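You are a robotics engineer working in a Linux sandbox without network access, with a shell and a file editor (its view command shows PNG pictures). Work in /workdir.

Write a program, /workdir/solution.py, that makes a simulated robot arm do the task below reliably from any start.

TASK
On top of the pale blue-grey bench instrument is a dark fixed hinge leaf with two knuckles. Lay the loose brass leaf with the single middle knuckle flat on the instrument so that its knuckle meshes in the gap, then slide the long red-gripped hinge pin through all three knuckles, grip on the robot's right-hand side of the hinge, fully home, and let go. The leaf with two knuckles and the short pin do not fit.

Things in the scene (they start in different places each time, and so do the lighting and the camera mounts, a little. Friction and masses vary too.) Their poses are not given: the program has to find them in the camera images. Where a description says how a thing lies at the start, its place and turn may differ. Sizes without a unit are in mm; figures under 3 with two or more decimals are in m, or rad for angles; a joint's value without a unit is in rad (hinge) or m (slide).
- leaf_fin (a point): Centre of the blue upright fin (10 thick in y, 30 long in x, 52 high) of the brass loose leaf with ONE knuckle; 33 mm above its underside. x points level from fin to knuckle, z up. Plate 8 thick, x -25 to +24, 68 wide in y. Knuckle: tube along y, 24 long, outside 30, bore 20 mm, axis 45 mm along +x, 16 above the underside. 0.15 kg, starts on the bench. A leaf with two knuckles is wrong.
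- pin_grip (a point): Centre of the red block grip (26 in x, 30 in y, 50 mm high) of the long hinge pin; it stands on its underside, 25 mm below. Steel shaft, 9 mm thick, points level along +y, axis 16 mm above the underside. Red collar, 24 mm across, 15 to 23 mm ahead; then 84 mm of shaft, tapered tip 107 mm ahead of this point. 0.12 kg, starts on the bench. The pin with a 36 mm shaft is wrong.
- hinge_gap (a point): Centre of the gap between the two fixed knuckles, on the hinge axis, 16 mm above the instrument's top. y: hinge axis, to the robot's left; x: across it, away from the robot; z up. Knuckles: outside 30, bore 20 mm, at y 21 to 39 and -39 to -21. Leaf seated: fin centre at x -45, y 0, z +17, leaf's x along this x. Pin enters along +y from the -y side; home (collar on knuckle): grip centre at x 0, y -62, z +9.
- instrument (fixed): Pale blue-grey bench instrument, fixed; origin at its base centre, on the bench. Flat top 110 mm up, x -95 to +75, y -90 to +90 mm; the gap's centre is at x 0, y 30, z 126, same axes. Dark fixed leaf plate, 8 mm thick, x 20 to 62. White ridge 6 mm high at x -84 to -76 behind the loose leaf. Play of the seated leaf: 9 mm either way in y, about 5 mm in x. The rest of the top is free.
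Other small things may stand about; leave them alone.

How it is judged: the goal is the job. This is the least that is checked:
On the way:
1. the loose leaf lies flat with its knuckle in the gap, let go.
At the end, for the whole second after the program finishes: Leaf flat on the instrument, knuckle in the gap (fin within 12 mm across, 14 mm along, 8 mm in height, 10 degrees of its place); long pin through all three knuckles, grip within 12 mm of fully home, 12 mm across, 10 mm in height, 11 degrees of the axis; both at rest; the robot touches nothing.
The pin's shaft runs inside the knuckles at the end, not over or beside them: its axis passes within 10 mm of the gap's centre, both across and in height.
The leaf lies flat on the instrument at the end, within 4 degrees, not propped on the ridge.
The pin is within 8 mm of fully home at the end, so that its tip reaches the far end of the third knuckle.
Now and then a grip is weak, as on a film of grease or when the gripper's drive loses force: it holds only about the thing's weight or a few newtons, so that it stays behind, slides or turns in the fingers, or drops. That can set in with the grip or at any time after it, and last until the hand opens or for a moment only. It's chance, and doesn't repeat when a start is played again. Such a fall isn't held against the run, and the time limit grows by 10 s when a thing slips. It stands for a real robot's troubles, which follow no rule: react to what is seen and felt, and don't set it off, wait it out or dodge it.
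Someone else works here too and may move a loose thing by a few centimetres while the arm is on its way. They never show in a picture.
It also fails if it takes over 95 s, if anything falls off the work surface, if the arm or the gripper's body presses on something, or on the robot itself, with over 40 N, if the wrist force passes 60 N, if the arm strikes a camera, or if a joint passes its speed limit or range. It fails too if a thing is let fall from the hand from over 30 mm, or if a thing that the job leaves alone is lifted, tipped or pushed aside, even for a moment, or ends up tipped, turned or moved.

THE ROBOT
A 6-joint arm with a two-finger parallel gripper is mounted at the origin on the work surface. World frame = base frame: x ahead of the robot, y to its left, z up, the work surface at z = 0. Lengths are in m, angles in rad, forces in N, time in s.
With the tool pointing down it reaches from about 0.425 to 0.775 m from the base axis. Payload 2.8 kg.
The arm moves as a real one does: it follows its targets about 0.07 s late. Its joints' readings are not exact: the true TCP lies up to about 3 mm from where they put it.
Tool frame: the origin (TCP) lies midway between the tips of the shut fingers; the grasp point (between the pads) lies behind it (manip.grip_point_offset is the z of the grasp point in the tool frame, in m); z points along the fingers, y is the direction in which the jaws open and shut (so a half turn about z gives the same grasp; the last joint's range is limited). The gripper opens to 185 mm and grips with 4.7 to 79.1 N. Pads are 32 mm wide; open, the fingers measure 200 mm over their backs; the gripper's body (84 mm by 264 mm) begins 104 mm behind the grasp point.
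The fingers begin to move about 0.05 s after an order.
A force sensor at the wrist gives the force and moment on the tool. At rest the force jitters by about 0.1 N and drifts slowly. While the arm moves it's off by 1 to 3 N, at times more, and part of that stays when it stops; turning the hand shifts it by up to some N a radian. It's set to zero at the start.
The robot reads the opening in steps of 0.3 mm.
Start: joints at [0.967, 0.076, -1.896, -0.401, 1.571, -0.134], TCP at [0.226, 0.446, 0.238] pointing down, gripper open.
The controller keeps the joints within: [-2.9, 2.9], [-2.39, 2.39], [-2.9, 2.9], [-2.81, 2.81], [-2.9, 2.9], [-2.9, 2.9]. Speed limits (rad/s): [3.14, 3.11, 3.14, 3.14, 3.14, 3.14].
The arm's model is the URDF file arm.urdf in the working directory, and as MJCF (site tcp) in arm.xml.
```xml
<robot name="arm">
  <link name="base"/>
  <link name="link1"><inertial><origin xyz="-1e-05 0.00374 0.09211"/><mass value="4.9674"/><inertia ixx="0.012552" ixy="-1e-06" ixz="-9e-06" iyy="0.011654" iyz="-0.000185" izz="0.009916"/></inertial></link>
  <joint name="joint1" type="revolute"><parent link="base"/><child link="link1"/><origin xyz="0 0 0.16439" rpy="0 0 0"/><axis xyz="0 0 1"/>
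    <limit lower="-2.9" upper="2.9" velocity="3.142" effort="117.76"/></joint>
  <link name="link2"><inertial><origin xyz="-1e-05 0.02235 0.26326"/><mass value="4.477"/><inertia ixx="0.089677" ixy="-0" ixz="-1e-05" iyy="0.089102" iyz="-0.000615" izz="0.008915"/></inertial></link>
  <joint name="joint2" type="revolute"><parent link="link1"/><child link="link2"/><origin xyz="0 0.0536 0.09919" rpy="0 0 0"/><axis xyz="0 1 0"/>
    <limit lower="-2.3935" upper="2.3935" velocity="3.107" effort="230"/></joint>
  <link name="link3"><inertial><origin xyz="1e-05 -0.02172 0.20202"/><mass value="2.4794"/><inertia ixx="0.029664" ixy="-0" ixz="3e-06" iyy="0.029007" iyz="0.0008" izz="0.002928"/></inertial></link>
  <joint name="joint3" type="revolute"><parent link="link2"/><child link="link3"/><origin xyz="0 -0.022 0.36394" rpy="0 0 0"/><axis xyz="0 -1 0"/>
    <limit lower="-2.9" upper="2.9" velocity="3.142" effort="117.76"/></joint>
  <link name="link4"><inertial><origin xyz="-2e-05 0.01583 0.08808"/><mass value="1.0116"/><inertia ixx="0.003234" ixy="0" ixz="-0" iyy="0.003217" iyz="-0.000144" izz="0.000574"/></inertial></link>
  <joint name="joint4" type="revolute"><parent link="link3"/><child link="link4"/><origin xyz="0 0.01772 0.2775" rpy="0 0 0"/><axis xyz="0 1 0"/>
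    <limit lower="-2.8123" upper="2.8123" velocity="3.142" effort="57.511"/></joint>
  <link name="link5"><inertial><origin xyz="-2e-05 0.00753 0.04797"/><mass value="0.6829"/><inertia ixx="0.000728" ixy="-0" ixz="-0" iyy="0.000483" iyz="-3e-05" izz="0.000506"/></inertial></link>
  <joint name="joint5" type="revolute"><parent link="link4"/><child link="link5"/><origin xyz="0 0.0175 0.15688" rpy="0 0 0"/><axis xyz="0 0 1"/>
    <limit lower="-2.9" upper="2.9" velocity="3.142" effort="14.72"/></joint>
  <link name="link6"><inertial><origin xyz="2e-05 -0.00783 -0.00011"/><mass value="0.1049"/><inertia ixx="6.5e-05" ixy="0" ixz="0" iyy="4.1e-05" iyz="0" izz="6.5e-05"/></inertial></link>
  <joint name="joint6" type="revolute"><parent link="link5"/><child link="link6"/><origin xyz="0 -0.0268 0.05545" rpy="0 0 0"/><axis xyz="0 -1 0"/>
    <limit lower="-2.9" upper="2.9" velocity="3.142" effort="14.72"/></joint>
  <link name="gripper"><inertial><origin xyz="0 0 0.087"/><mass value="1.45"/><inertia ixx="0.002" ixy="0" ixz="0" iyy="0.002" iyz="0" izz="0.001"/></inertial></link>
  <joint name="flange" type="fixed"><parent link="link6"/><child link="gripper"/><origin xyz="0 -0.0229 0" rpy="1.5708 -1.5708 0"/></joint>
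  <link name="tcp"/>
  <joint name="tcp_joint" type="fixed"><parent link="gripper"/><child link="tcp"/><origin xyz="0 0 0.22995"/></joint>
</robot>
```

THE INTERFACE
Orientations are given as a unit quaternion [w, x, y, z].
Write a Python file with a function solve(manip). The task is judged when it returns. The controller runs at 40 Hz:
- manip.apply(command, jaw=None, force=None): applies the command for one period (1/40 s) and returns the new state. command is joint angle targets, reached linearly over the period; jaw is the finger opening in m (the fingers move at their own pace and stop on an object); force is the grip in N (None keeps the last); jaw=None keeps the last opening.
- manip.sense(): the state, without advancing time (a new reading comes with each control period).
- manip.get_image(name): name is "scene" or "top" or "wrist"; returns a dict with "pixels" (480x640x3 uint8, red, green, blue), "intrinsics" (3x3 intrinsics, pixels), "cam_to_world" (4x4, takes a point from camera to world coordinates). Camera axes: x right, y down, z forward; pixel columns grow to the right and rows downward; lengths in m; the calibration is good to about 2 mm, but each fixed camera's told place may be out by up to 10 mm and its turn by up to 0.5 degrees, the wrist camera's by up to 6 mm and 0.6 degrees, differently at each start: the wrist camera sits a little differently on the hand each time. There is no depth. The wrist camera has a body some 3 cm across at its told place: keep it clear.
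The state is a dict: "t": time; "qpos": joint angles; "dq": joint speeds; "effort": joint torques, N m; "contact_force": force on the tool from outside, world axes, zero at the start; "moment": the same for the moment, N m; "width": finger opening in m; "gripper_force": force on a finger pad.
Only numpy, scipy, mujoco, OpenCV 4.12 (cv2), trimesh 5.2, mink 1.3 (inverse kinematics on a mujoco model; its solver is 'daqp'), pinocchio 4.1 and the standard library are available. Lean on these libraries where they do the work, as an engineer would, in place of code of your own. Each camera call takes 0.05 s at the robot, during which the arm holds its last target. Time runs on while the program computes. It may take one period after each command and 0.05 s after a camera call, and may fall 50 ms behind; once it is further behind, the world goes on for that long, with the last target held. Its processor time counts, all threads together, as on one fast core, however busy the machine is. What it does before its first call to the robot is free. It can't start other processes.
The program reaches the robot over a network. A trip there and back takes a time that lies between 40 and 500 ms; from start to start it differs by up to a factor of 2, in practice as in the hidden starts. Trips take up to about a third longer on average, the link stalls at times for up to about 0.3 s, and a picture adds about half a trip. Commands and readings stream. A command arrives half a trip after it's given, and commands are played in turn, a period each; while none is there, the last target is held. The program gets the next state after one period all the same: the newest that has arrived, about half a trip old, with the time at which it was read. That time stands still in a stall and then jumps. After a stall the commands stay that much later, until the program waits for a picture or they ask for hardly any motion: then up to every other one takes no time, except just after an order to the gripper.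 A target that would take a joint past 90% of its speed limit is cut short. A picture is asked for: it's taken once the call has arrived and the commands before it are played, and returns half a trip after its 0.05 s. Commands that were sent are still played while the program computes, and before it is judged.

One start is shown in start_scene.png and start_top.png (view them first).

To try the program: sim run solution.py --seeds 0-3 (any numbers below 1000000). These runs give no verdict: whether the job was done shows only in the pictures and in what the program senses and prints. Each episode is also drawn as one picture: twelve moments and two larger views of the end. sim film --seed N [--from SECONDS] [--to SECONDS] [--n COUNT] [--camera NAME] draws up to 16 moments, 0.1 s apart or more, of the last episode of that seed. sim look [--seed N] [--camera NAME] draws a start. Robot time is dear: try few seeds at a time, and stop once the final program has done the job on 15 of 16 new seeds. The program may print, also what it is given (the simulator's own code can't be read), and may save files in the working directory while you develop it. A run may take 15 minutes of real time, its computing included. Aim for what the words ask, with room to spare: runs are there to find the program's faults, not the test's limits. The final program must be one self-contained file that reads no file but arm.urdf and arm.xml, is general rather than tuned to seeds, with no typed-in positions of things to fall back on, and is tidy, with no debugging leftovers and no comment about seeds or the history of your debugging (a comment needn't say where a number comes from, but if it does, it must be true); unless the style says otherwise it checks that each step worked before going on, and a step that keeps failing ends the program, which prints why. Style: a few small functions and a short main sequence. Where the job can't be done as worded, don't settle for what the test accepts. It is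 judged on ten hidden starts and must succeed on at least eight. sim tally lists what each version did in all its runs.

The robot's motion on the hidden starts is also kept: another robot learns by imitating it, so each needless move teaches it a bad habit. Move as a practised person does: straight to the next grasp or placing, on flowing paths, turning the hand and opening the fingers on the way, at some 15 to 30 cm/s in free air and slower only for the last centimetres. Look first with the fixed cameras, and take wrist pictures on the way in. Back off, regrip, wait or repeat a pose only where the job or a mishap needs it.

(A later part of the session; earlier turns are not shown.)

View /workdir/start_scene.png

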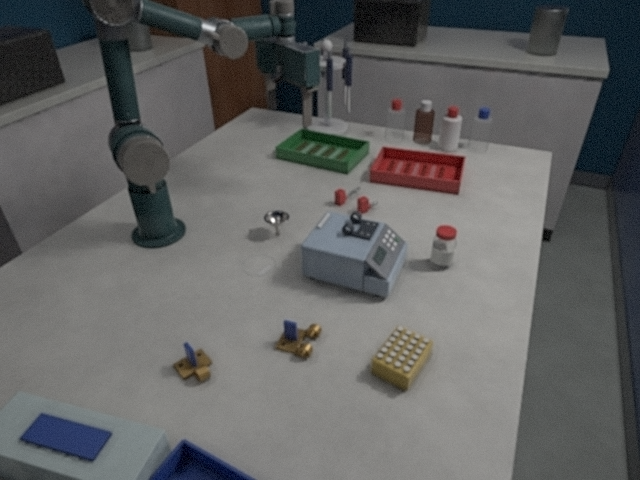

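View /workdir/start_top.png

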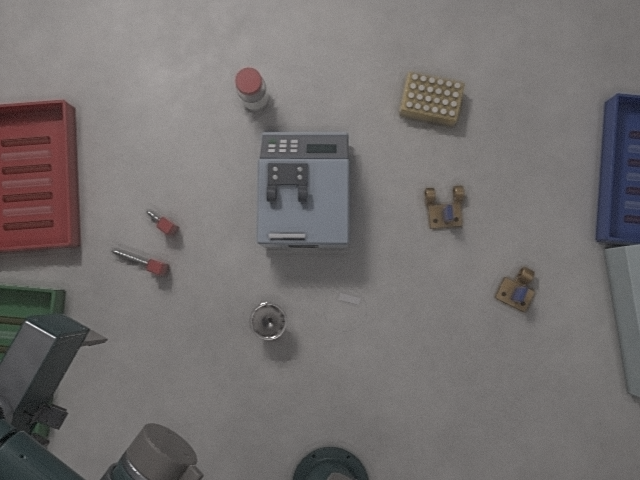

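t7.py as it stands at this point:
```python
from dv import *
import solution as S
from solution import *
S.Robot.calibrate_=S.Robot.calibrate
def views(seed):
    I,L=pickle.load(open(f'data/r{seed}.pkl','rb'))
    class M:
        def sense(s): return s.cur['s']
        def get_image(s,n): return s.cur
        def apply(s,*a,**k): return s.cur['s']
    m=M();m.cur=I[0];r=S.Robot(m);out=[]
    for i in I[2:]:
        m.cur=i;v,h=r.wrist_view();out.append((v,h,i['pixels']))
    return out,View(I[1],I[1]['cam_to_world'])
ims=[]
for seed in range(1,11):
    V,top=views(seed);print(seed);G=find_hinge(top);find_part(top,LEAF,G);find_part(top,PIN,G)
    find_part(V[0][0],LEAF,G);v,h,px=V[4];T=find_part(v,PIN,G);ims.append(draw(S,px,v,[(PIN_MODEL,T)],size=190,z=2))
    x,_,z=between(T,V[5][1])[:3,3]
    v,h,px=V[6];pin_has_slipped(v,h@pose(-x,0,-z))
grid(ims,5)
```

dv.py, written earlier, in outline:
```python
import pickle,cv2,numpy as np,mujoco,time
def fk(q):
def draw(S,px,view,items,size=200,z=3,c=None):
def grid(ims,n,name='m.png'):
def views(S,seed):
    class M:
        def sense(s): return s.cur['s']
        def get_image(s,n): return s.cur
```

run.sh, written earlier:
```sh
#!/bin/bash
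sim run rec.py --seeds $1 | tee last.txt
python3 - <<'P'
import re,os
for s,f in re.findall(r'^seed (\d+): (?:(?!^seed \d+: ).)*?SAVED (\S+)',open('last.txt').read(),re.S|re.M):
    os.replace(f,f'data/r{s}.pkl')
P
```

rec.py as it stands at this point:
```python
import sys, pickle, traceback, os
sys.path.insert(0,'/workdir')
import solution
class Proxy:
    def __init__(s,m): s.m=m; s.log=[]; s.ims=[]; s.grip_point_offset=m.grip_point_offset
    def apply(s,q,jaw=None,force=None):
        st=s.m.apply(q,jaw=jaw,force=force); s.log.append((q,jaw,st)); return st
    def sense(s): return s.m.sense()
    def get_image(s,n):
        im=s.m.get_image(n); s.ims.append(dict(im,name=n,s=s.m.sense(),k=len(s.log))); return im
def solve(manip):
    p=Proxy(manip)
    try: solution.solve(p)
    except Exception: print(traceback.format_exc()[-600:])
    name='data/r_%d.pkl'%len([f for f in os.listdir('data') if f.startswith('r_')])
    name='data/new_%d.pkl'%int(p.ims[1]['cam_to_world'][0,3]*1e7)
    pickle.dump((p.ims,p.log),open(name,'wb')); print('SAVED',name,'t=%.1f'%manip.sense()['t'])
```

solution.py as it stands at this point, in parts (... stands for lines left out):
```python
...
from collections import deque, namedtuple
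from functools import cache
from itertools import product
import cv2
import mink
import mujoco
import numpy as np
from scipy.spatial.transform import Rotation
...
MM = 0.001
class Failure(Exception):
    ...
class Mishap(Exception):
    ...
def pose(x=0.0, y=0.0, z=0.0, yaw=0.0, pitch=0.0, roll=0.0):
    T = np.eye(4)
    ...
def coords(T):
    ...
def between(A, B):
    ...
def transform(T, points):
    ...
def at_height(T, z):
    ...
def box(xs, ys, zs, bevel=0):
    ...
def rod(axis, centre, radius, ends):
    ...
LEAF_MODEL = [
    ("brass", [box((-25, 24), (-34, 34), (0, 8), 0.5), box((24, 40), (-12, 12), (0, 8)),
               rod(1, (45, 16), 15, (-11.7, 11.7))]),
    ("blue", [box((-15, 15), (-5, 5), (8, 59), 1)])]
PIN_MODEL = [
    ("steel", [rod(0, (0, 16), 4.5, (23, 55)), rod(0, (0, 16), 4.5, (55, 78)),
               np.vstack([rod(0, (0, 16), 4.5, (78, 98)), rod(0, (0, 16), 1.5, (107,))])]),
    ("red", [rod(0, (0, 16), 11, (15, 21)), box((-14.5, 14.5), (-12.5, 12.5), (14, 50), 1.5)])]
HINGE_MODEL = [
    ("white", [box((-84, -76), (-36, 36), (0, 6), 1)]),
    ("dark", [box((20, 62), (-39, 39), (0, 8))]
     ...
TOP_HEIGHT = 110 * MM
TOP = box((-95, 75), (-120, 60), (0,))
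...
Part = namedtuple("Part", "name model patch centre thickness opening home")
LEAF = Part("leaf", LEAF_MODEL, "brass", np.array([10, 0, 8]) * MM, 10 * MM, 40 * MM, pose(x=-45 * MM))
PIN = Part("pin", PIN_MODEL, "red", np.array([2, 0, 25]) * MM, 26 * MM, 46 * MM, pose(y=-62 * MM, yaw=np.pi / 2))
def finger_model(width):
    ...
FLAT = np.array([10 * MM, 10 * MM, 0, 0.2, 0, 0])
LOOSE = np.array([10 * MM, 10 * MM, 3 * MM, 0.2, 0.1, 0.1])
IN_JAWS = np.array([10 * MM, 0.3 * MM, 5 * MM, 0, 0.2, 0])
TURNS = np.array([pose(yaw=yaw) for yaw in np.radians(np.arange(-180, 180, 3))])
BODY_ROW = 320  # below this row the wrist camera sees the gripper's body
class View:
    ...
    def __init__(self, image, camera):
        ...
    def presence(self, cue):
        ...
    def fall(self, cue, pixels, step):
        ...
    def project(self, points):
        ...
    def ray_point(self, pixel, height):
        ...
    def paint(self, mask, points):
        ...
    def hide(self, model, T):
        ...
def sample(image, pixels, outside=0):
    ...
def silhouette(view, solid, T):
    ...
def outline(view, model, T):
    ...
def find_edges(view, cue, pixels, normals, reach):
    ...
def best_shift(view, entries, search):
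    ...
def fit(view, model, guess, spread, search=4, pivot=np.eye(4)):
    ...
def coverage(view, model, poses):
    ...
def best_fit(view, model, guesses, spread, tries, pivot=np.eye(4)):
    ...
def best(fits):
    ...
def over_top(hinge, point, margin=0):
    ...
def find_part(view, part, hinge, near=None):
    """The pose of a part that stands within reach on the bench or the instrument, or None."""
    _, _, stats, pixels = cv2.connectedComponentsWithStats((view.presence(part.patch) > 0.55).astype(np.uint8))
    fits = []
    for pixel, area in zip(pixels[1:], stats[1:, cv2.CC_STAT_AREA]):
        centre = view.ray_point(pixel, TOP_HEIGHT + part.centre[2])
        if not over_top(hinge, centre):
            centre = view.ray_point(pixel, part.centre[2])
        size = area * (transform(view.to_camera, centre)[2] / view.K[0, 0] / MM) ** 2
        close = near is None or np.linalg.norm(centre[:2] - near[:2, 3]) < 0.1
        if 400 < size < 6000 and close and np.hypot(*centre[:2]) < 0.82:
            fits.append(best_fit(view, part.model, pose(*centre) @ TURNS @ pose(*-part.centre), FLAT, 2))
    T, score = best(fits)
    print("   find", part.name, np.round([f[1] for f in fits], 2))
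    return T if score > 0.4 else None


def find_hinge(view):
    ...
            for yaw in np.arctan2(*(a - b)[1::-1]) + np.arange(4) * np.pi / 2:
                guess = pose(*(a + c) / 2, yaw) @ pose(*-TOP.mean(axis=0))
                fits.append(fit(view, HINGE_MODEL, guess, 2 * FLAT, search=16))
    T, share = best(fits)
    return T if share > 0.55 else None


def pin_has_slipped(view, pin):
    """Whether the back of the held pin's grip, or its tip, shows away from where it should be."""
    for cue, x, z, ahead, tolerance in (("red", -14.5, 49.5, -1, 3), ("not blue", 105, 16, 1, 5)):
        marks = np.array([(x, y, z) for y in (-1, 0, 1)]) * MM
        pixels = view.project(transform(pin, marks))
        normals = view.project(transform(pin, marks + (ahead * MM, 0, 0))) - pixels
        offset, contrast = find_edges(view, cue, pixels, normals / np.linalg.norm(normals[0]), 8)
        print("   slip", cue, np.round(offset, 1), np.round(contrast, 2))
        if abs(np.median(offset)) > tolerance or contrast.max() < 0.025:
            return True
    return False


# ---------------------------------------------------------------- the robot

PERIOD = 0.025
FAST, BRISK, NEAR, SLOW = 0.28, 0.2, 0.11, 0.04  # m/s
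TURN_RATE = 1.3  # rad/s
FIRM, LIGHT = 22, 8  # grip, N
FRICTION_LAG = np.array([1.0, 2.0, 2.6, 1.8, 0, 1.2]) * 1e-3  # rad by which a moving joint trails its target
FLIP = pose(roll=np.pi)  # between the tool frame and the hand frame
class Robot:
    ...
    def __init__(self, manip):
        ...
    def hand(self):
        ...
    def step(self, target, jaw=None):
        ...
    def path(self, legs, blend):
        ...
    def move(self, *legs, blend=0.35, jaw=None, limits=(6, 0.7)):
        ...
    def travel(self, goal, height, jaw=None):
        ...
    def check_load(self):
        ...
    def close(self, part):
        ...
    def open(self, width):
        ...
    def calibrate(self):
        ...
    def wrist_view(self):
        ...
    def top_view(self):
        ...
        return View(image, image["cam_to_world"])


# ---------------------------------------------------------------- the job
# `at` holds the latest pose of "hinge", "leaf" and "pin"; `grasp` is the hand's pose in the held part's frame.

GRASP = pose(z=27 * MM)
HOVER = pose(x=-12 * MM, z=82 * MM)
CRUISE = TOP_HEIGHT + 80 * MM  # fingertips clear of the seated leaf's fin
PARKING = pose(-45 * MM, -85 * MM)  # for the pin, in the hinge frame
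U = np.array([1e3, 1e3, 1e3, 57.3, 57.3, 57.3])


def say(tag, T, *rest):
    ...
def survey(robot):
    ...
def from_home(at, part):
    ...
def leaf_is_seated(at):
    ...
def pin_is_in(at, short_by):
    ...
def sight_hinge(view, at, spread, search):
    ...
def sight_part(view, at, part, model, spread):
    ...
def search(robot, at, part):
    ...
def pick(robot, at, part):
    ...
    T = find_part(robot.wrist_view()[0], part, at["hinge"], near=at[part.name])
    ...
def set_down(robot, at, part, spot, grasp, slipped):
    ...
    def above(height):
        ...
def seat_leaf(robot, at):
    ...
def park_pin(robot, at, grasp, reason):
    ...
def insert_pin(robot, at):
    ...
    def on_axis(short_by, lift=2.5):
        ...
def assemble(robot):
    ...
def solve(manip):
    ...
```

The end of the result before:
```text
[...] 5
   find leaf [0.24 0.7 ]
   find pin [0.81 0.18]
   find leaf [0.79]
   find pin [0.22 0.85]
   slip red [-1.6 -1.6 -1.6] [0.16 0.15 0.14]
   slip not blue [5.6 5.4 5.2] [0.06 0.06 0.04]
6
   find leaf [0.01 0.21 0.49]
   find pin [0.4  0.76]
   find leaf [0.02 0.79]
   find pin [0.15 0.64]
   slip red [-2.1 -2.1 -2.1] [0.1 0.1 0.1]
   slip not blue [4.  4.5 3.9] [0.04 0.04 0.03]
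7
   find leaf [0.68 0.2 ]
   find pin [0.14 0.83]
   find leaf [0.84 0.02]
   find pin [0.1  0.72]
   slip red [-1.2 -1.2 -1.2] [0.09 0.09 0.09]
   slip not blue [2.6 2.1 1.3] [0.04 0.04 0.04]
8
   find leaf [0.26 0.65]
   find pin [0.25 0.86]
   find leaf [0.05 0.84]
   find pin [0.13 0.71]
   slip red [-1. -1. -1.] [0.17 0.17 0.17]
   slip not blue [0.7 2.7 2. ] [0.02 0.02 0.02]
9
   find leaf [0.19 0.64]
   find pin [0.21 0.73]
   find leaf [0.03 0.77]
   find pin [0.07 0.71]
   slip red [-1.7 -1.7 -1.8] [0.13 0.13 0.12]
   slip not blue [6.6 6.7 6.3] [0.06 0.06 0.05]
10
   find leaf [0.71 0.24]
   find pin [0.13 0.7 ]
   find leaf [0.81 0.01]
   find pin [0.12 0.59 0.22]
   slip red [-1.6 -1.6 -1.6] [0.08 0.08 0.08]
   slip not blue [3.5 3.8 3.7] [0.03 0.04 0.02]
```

```bash
cd /workdir; python3 - <<'E'
s=open('head.py').read()
a=s.index('def pin_has_slipped')
s=s[:a]+'''def pin_has_slipped(view, pin):
    """Whether the back of the held pin's grip, or its tip, shows away from where it should be."""
    for cue, end, z, span, tolerance in (("red", -13.7, 49.5, -9, 2), ("not blue", 106, 16, 11, 3.5)):
        xs = end + np.linspace(-1.5 * span, span, 80)
        marks = np.array([[(x, y, z) for y in (-1.5, 0, 1.5)] for x in xs]) * MM
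        profile = sample(view.cues[cue], view.project(transform(pin, marks))).max(axis=1)
        inside, outside = profile[:10].mean(), profile[-10:].mean()
        seen = xs[np.argmax(np.cumsum(profile - 0.4 * inside - 0.6 * outside))]
        print("   slip", cue, round(seen - end, 1), round(inside - outside, 2))
        if abs(seen - end) > tolerance or inside - outside < 0.03:
            return True
    return False


'''
s=s.replace("score > 0.4 ","score > 0.35 ")
open('head.py','w').write(s)
E
sed -i 's/HOVER = pose(x=-12/HOVER = pose(x=-18/' tail.py; cat head.py tail.py > solution.py; python3 t7.py | grep slip | paste - -
```

```text
   slip red 1.0 0.33	   slip not blue 1.9 0.08
   slip red -0.2 0.46	   slip not blue 1.9 0.11
   slip red 0.4 0.49	   slip not blue 1.9 0.14
   slip red -1.3 0.2	   slip not blue -0.1 0.08
   slip red 0.1 0.51	   slip not blue 2.3 0.14
   slip red 0.1 0.27	   slip not blue 1.6 0.12
   slip red -0.2 0.27	   slip not blue 1.6 0.17
   slip red -1.0 0.24	   slip not blue 0.2 0.07
   slip red 0.1 0.38	   slip not blue 2.6 0.08
   slip red 0.1 0.26	   slip not blue 1.6 0.11
```

```bash
cd /workdir; python3 - <<'E'
s=open('head.py').read()
s=s.replace('''for cue, end, z, span, tolerance in (("red", -13.7, 49.5, -9, 2), ("not blue", 106, 16, 11, 3.5)):''','''for end, z, span, tolerance in ((-14, 49.5, -7, 2), (107, 16, 10, 3.5)):''')
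s=s.replace("sample(view.cues[cue], view.project(transform(pin",'sample(view.cues["warm"], view.project(transform(pin').replace('"not blue"','"warm"').replace('"   slip", cue,','"   slip",')
open('head.py','w').write(s)
E
cat head.py tail.py > solution.py; python3 t7.py | grep slip | paste - -
cat > rec.py <<'E'
"""Development wrapper: records everything, and can fake a slip by loosening the jaws (data/inject.json)."""
import sys, pickle, traceback, os, json
sys.path.insert(0,'/workdir')
import solution
class Proxy:
    def __init__(s,m):
        s.m=m; s.log=[]; s.ims=[]; s.grip_point_offset=m.grip_point_offset
        s.inj=json.load(open('data/inject.json')); s.jaw=None; s.n=0; s.grips=0; s.on=False
    def apply(s,q,jaw=None,force=None):
        if jaw is not None: s.jaw=jaw
        st=s.m.sense()
        if s.jaw==0 and not s.on and st['gripper_force']>5: s.on=True; s.grips+=1; s.n=0; s.w=st['width']
        if s.jaw: s.on=False
        if s.on:
            s.n+=1
            for g,start,length,gap in s.inj:
                if g==s.grips and start<=s.n<start+length:
                    jaw=s.w+gap/1e3
                    if s.n==start: print('INJECT',g,start,length,gap,'t=%.1f'%st['t'])
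                if g==s.grips and s.n==start+length: jaw=0
        st=s.m.apply(q,jaw=jaw,force=force); s.log.append((q,jaw,st)); return st
    def sense(s): return s.m.sense()
    def get_image(s,n):
        im=s.m.get_image(n); s.ims.append(dict(im,name=n,s=s.m.sense(),k=len(s.log))); return im
def solve(manip):
    p=Proxy(manip)
    try: solution.solve(p)
    except Exception: print(traceback.format_exc()[-600:])
    name='data/new_%d.pkl'%int(p.ims[1]['cam_to_world'][0,3]*1e7)
    pickle.dump((p.ims,p.log),open(name,'wb')); print('SAVED',name,'t=%.1f'%manip.sense()['t'])
E
sed -i 's#^sim run#echo "${2:-[]}" > data/inject.json\nsim run#' run.sh
```

```text
   slip 1.2 0.67	   slip 0.8 0.08
   slip 0.3 0.9	   slip 0.8 0.11
   slip 0.3 0.83	   slip 0.8 0.14
   slip -0.4 0.54	   slip -1.1 0.08
   slip 0.5 0.92	   slip 1.1 0.14
   slip 1.0 0.81	   slip 0.8 0.12
   slip 0.8 0.91	   slip 0.8 0.17
   slip 0.5 0.95	   slip -0.8 0.07
   slip 0.5 0.64	   slip 1.5 0.08
   slip 0.8 0.83	   slip 0.5 0.11
```

```bash
cd /workdir; sed -i 's/((-14, 49.5, -7, 2), (107, 16/((-13.5, 49.5, -7, 2), (107.5, 16/' head.py; cat head.py tail.py > solution.py
./run.sh 11 '[[1,2,14,2],[3,2,14,2]]'; ./run.sh 12 '[[1,45,8,2]]'; ./run.sh 13 '[[2,45,8,2]]'; ./run.sh 14 '[[2,85,8,2]]'
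```

```text
seed 11: ran (15.12 s, 0.17 s of it while the program computed)
  peaks (forces smoothed over 0.04 s; joint_speed as a share of its limit): {'wrist_N': 6.2, 'joint_speed': 0.3}
  printed:
       find leaf [0.26 0.73]
       find pin [0.19 0.56]
       find leaf [0.78]
    grasp [ 0.7  0.1 26.3  0.  -0.  -0. ] []
    INJECT 1 2 14 2 t=6.3
    the leaf is not in the fingers: looking for it
       find leaf [0.12]
       find leaf [0.05]
       find leaf [0.28 0.02]
    stopped: the leaf is lost, or does not stand upright
    SAVED data/new_3661336.pkl t=13.8
seed 11 drawn, picture: /workdir/pics/film_25_11.png
1 run
seed 12: ran (14.47 s, 0.21 s of it while the program computed)
  peaks (forces smoothed over 0.04 s; joint_speed as a share of its limit): {'wrist_N': 4.1, 'joint_speed': 0.24}
  printed:
       find leaf [0.6 0.3]
       find pin [0.16 0.85]
       find leaf [0.8]
    grasp [ 0.1 -0.  25.9 -0.   0.   0. ] []
    INJECT 1 45 8 2 t=7.4
    the leaf is not in the fingers: looking for it
       find leaf [0.21 0.14]
       find leaf [0.28 0.04]
       find leaf [0.3  0.16]
    stopped: the leaf is lost, or does not stand upright
    SAVED data/new_3788337.pkl t=13.1
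seed 12 drawn, picture: /workdir/pics/film_26_12.png
1 run
seed 13: ran (40.18 s, 0.12 s of it while the program computed)
  peaks (forces smoothed over 0.04 s; joint_speed as a share of its limit): {'wrist_N': 12.99, 'joint_speed': 0.33}; upsets: ['leaf was moved 32 mm at 3.4 s']
  printed:
       find leaf [0.58 0.25]
       find pin [0.08 0.58]
       find leaf [0.65]
    grasp [-1.3 -0.9 24.4 -0.1  0.2  0. ] []
    carried [-1.6  0.1 26.   0.  -0.8 -0. ] [0.61]
    hinge [-8.3 -5.3  0.  -0.3  0.   0. ] [0.77]
    LEAF [-1.   0.3 -2.7 -0.6 -0.1 -0.4] [0.78]
       find pin [0.94 0.14]
    grasp [-0.   2.4 24.2  0.1  0.1  0.2] []
    INJECT 2 45 8 2 t=17.1
    the pin is not in the fingers: looking for it
       find pin [0.58 0.13]
       find pin [0.6]
    the pin is not in the fingers: looking for it
       find pin [0.56]
       find pin [0.61]
    the pin is not in the fingers: looking for it
       find pin [0.22]
       find pin [0.26 0.69]
       find pin [0.34]
    the pin is not where it was seen: looking for it
       find pin [0.61]
       find pin [0.34]
    the pin is not where it was seen: looking for it
       find pin [0.33]
       find pin [0.27 0.86]
       find pin [0.59]
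    the pin is not in the fingers: looking for it
       find pin [0.55]
    stopped: the pin would not go into place
    SAVED data/new_3955825.pkl t=38.8
seed 13 drawn, picture: /workdir/pics/film_27_13.png
1 run
seed 14: stopped at 22.40 s: the force at the wrist passed 60 N (22.4 s, 0.1 s of it while the program computed)
  peaks (forces smoothed over 0.04 s; joint_speed as a share of its limit): {'wrist_N': 72.49, 'joint_speed': 0.41}
  printed:
       find leaf [0.18 0.63]
       find pin [0.91 0.44]
       find leaf [0.76]
    grasp [ 0.4 -0.5 26.6  0.  -0.  -0. ] []
    carried [ 0.7  0.2 29.5  0.  -0.5 -0. ] [0.62]
    hinge [ 1.  -9.2  0.   0.1  0.   0. ] [0.66]
    LEAF [-0.4 -0.3 -3.  -0.7  0.7 -0.2] [0.82]
       find pin [0.18 0.81]
    grasp [ 0.3  0.8 25.   0.1  0.1  0.1] []
    INJECT 2 85 8 2 t=16.0
    the pin is not in the fingers: looking for it
       find pin [0.56]
seed 14 drawn, picture: /workdir/pics/film_28_14.png
1 run
```

```bash
cd /workdir; python3 - <<'E'
from dv import *
ims=[]
for s,ks in ((11,(3,4)),(12,(3,4)),(13,(6,7,8,10,12))):
    I,L=pickle.load(open(f'data/r{s}.pkl','rb'))
    ims+=[I[k]['pixels'][:380,:,::-1] for k in ks]
grid(ims,3)
I,L=pickle.load(open(f'data/r11.pkl','rb'))
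for q,j,s in L[225:275:2]: print(s['t'],j,round(s['width']*1e3,1),round(s['gripper_force'],1),fk(s['qpos'])[:3,3]*1e3)
E
sim film --seed 14 --from 15.8 --to 22.4 --n 12
```

View /workdir/m.png

View /workdir/pics/film_28_14.png

```text
6.4917 0.011842 10.9 0.0 [ 391.78 -348.41   27.1 ]
6.5333 0.011842 11.4 0.0 [ 392.   -348.65   27.82]
6.5833 0.011842 11.7 0.0 [ 391.92 -348.56   28.74]
6.6333 0.011842 11.9 0.0 [ 391.33 -347.9    29.86]
6.6833 None 11.9 0.0 [ 390.53 -346.97   31.89]
6.7417 None 11.9 0.1 [ 390.   -346.38   36.52]
6.7833 None 11.9 0.1 [ 389.99 -346.35   41.49]
6.8333 None 9.8 18.0 [ 390.04 -346.42   48.91]
6.8833 None 9.8 22.0 [ 389.98 -346.33   57.44]
6.9333 None 9.8 22.0 [ 390.07 -346.42   67.06]
6.9833 None 9.8 22.0 [ 390.24 -346.63   77.31]
7.0417 None 9.8 22.0 [ 390.45 -346.86   89.46]
7.0917 None 9.8 22.0 [ 390.54 -346.98   99.74]
7.1333 None 9.8 22.0 [ 390.57 -347.    108.17]
7.1917 None 9.8 22.0 [ 390.54 -346.98  119.86]
7.225 None 9.8 22.0 [ 390.52 -346.97  126.51]
7.2833 None 9.8 22.0 [ 390.51 -346.94  138.08]
7.3417 None 9.8 22.0 [ 390.5  -346.81  149.39]
7.375 None 9.8 22.0 [ 390.72 -346.27  155.54]
7.4417 None 9.8 22.0 [ 391.98 -343.2   166.52]
7.4833 None 9.8 22.0 [ 393.34 -339.54  172.11]
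7.5417 None 9.8 22.0 [ 395.91 -331.68  177.81]
7.5917 None 9.8 22.0 [ 399.53 -323.32  181.91]
7.6417 None 9.8 22.0 [ 403.41 -312.74  184.21]
7.6917 None 9.8 22.0 [ 407.28 -300.36  184.89]
picture: /workdir/pics/part_0_14.png
```

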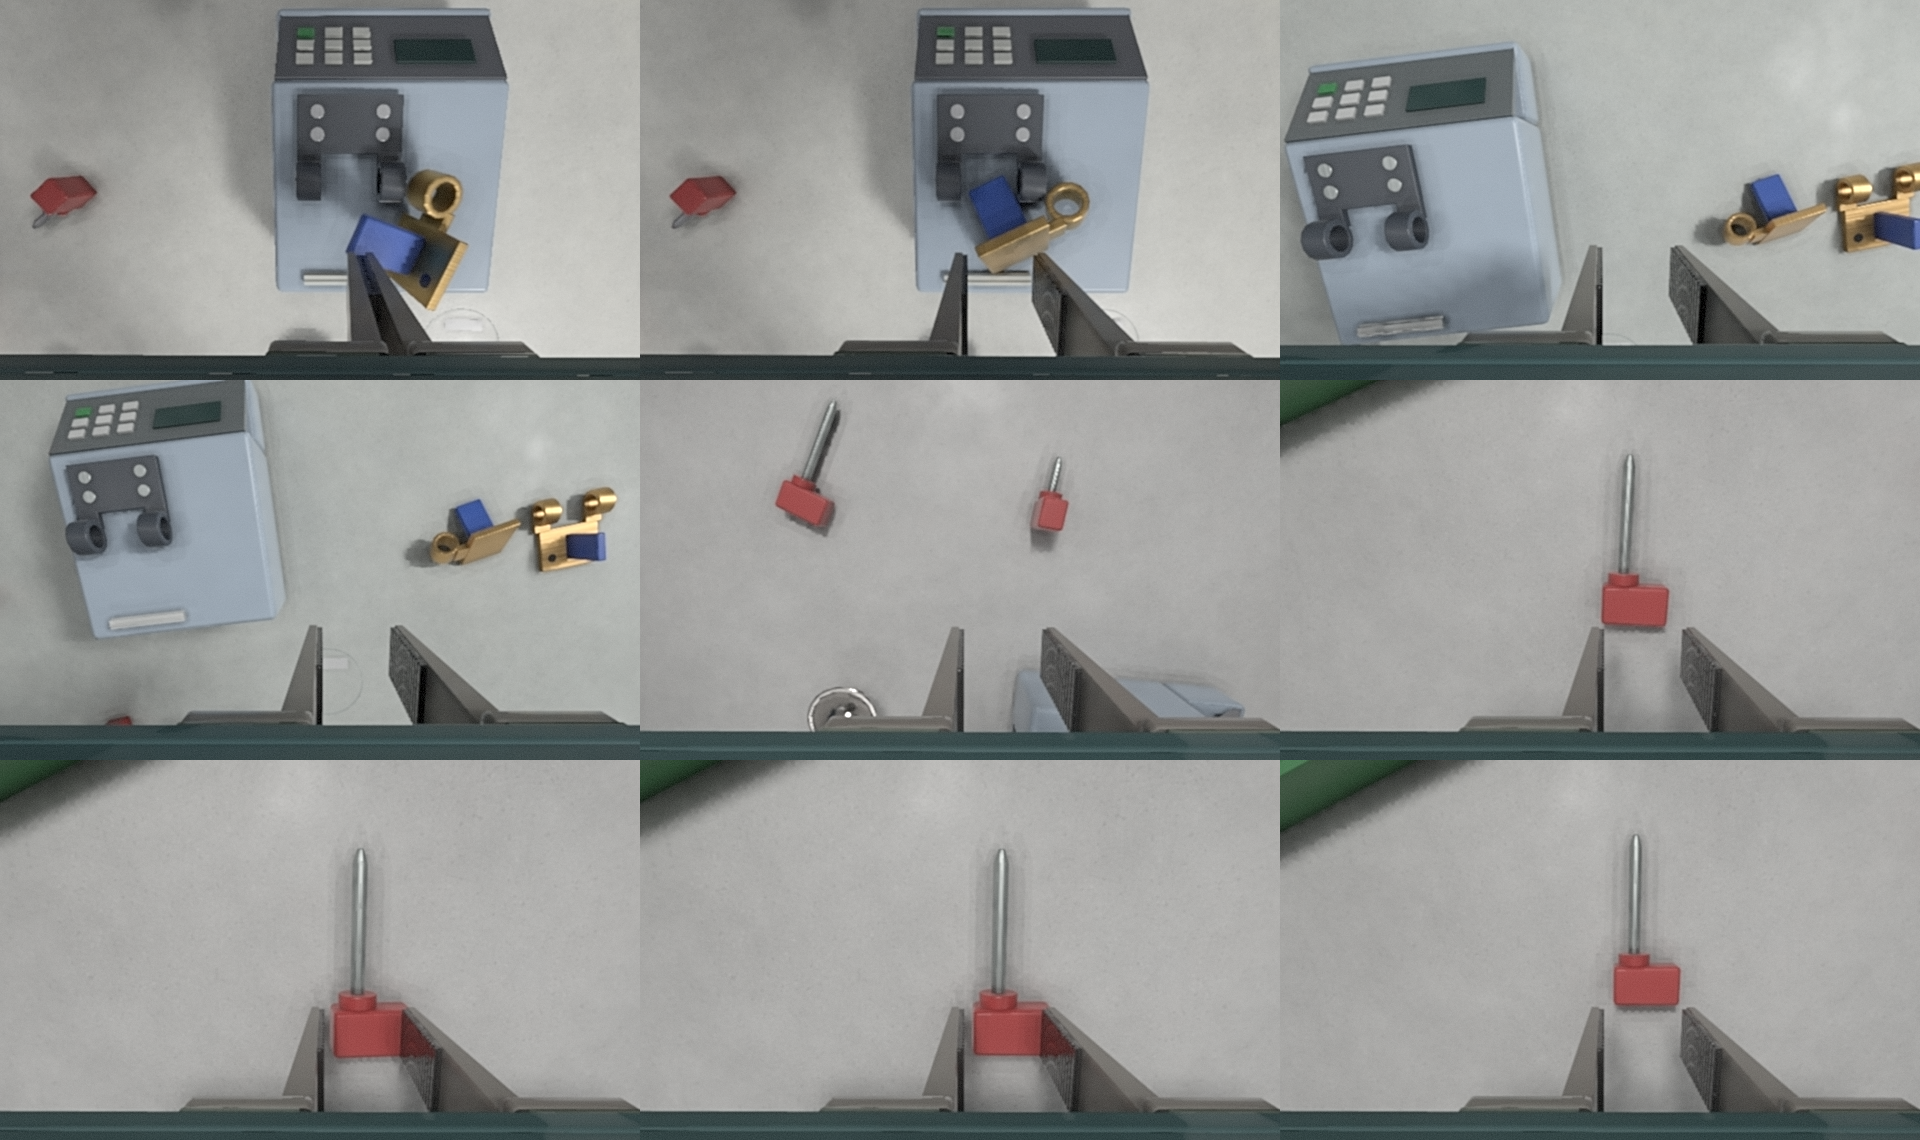

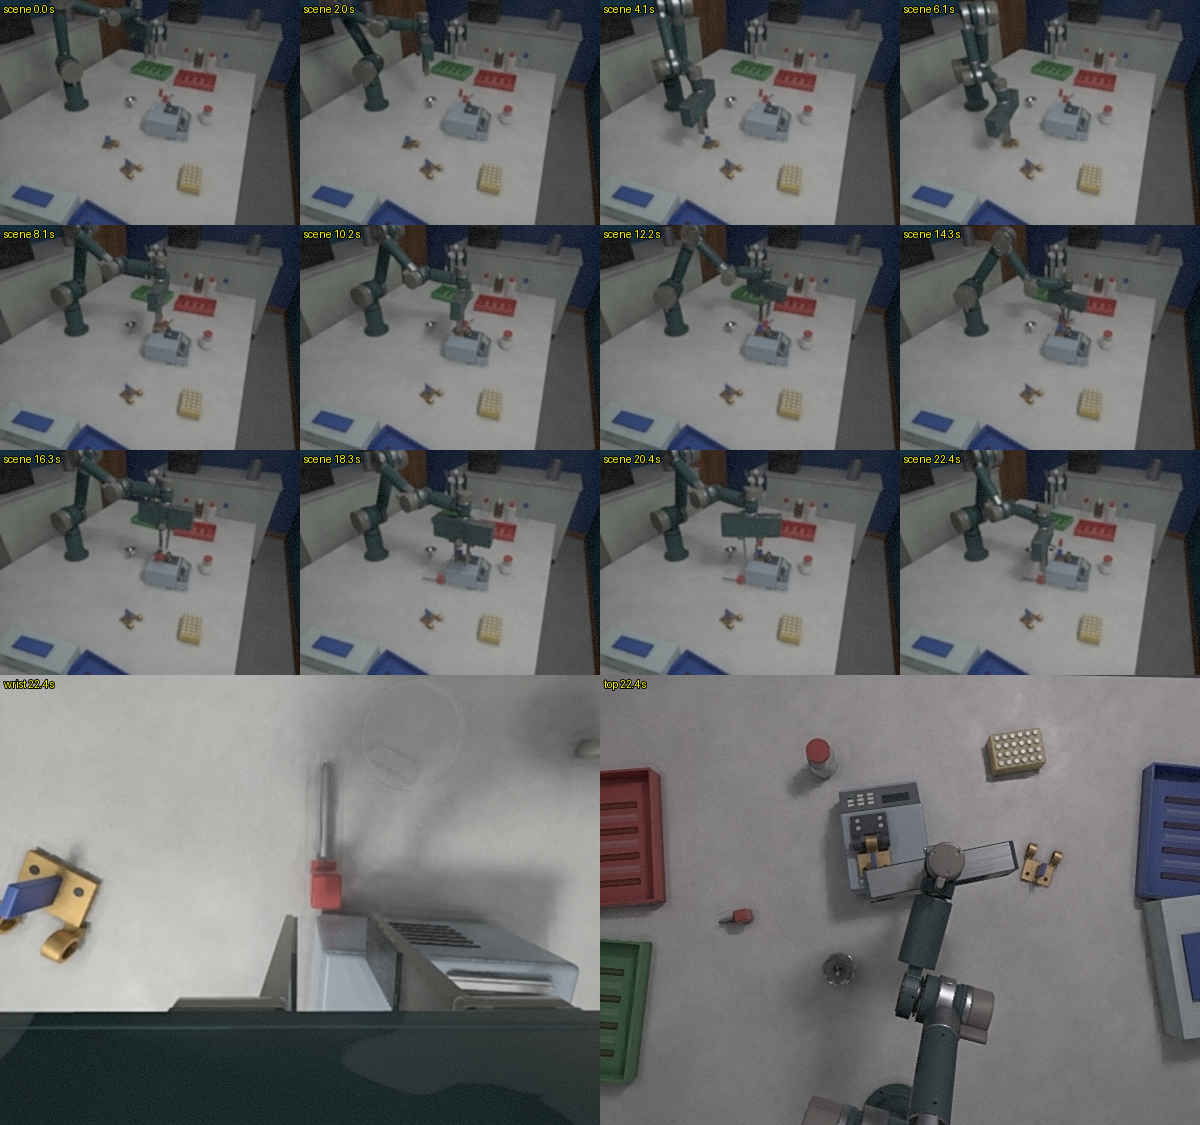

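```bash
cd /workdir; cat > t8.py <<'E'
from dv import *
import solution as S
from solution import *
class M:
    def __init__(s): s.q=np.array([0.967, 0.076, -1.896, -0.401, 1.571, -0.134]);s.t=0;s.Q=[]
    def sense(s): return dict(qpos=s.q,t=s.t,contact_force=np.zeros(3),moment=np.zeros(3),width=.05)
    def apply(s,q,**k): s.q=q;s.t+=.025;s.Q.append(q);return s.sense()
S.Robot.calibrate=lambda s:(None,None)
import dv
for hy in (-.2,0,.2):
 for hx,hyy in ((.57,.12),(.63,.04)):
  for yaw,pitch in ((90,70),(-90,-70),(110,70),(-70,-70),(70,70)):
    m=M();r=Robot(m);G=pose(hx,hyy,.11,hy)
    over=G@pose(-.045,-.085,.1,np.radians(yaw));r.travel(over,.2);n=len(m.Q)
    goal=G@pose(-.045,-.085,.045,np.radians(yaw),-np.radians(pitch));r.move((at_height(goal,.21),FAST),(goal,NEAR))
    Q=np.array(m.Q[n:]);h=fk(m.q)
    print(hy,hx,yaw,pitch,'up',h[:3,2],'err %.1f'%(np.linalg.norm(h[:3,3]-goal[:3,3])*1e3),m.q,'vmax %.1f'%(abs(np.diff(Q,axis=0)).max()/.025),'z',dv._d.xpos[3:7,2])
E
python3 t8.py
```

```text
-0.2 0.57 90 70 up [-0.19 -0.92  0.34] err 0.9 [-0.57  0.43 -1.93 -0.    2.64 -2.42] vmax 1.9 z [0.59 0.4  0.29 0.24]
-0.2 0.57 -90 -70 up [-0.19 -0.92  0.34] err 0.9 [-0.57  0.43 -1.93 -0.    2.64  0.73] vmax 1.9 z [0.59 0.4  0.29 0.24]
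-0.2 0.57 110 70 up [ 0.14 -0.93  0.34] err 0.8 [-0.49  0.66 -1.36  0.57  2.43 -2.71] vmax 2.0 z [0.55 0.43 0.3  0.24]
-0.2 0.57 -70 -70 up [ 0.14 -0.93  0.34] err 0.8 [-0.49  0.66 -1.36  0.57  2.43  0.43] vmax 2.0 z [0.55 0.43 0.3  0.24]
-0.2 0.57 70 70 up [-0.49 -0.8   0.34] err 0.6 [-0.61  0.61 -2.57 -1.44  2.79 -1.75] vmax 1.4 z [0.56 0.29 0.26 0.24]
-0.2 0.63 90 70 up [-0.19 -0.92  0.34] err 0.9 [-0.63  0.63 -1.5   0.29  2.6  -2.5 ] vmax 2.0 z [0.56 0.41 0.29 0.24]
-0.2 0.63 -90 -70 up [-0.19 -0.92  0.34] err 0.9 [-0.63  0.63 -1.5   0.29  2.6   0.64] vmax 2.0 z [0.56 0.41 0.29 0.24]
-0.2 0.63 110 70 up [ 0.14 -0.93  0.34] err 0.8 [-0.55  0.94 -0.79  0.9   2.37 -2.76] vmax 2.3 z [0.48 0.43 0.3  0.24]
-0.2 0.63 -70 -70 up [ 0.14 -0.93  0.34] err 0.8 [-0.55  0.94 -0.79  0.9   2.37  0.39] vmax 2.3 z [0.48 0.43 0.3  0.24]
-0.2 0.63 70 70 up [-0.49 -0.8   0.34] err 0.8 [-0.67  0.55 -2.19 -0.85  2.77 -1.92] vmax 1.3 z [0.57 0.32 0.27 0.24]
0 0.57 90 70 up [ 0.   -0.94  0.34] err 0.9 [-0.53  0.6  -1.51  0.41  2.52 -2.61] vmax 2.0 z [0.56 0.42 0.29 0.24]
0 0.57 -90 -70 up [ 0.   -0.94  0.34] err 0.9 [-0.53  0.6  -1.51  0.41  2.52  0.53] vmax 2.0 z [0.56 0.42 0.29 0.24]
0 0.57 110 70 up [ 0.32 -0.88  0.34] err 0.8 [-0.43  0.87 -0.91  0.88  2.3  -2.81] vmax 2.1 z [0.5  0.44 0.3  0.24]
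0 0.57 -70 -70 up [ 0.32 -0.88  0.34] err 0.8 [-0.43  0.87 -0.91  0.88  2.3   0.33] vmax 2.1 z [0.5  0.44 0.3  0.24]
0 0.57 70 70 up [-0.32 -0.88  0.34] err 0.8 [-0.59  0.41 -2.13 -0.39  2.72 -2.2 ] vmax 1.7 z [0.6  0.37 0.28 0.24]
0 0.63 90 70 up [ 0.   -0.94  0.34] err 0.9 [-0.59  0.85 -1.    0.71  2.47 -2.67] vmax 2.3 z [0.5  0.43 0.3  0.24]
0 0.63 -90 -70 up [ 0.   -0.94  0.34] err 0.9 [-0.59  0.85 -1.    0.71  2.47  0.48] vmax 2.3 z [0.5  0.43 0.3  0.24]
0 0.63 110 70 up [ 0.32 -0.88  0.34] err 28.6 [-0.5   1.18 -0.28  1.23  2.24 -2.85] vmax 87.8 z [0.4  0.43 0.29 0.23]
0 0.63 -70 -70 up [ 0.32 -0.88  0.34] err 418.6 [-0.5   2.33  2.39  2.74  2.24  0.3 ] vmax 90.6 z [0.01 0.29 0.15 0.09]
0 0.63 70 70 up [-0.32 -0.88  0.34] err 0.9 [-0.65  0.58 -1.72 -0.04  2.69 -2.31] vmax 1.8 z [0.57 0.38 0.28 0.24]
0.2 0.57 90 70 up [ 0.19 -0.92  0.34] err 0.9 [-0.47  0.81 -1.07  0.74  2.4  -2.74] vmax 2.1 z [0.52 0.43 0.3  0.24]
0.2 0.57 -90 -70 up [ 0.19 -0.92  0.34] err 0.9 [-0.47  0.81 -1.07  0.74  2.4   0.4 ] vmax 2.1 z [0.52 0.43 0.3  0.24]
0.2 0.57 110 70 up [ 0.49 -0.8   0.34] err 3.2 [-0.38  1.21 -0.17  1.33  2.17 -2.89] vmax 54.3 z [0.39 0.44 0.3  0.24]
0.2 0.57 -70 -70 up [ 0.49 -0.8   0.34] err 1.1 [-0.38  1.27 -0.05  1.4   2.17  0.25] vmax 40.0 z [0.37 0.44 0.3  0.24]
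0.2 0.57 70 70 up [-0.14 -0.93  0.34] err 0.9 [-0.55  0.54 -1.69  0.16  2.61 -2.47] vmax 2.0 z [0.58 0.41 0.29 0.24]
0.2 0.63 90 70 up [ 0.19 -0.92  0.34] err 15.7 [-0.53  1.48  0.41  1.57  2.34 -2.78] vmax 87.0 z [0.3  0.43 0.29 0.24]
0.2 0.63 -90 -70 up [ 0.19 -0.92  0.34] err 2.5 [-0.53  1.3  -0.    1.34  2.34  0.36] vmax 75.7 z [0.36 0.44 0.3  0.24]
0.2 0.63 110 70 up [ 0.49 -0.8   0.35] err 83.5 [-0.43  1.32  0.04  1.44  2.12 -2.9 ] vmax 160.4 z [0.35 0.43 0.29 0.23]
0.2 0.63 -70 -70 up [ 0.49 -0.8   0.34] err 87.0 [-0.44  1.4   0.15  1.48  2.11  0.22] vmax 123.1 z [0.32 0.41 0.27 0.21]
0.2 0.63 70 70 up [-0.14 -0.93  0.34] err 0.9 [-0.61  0.77 -1.22  0.47  2.57 -2.54] vmax 2.2 z [0.53 0.41 0.29 0.24]
```

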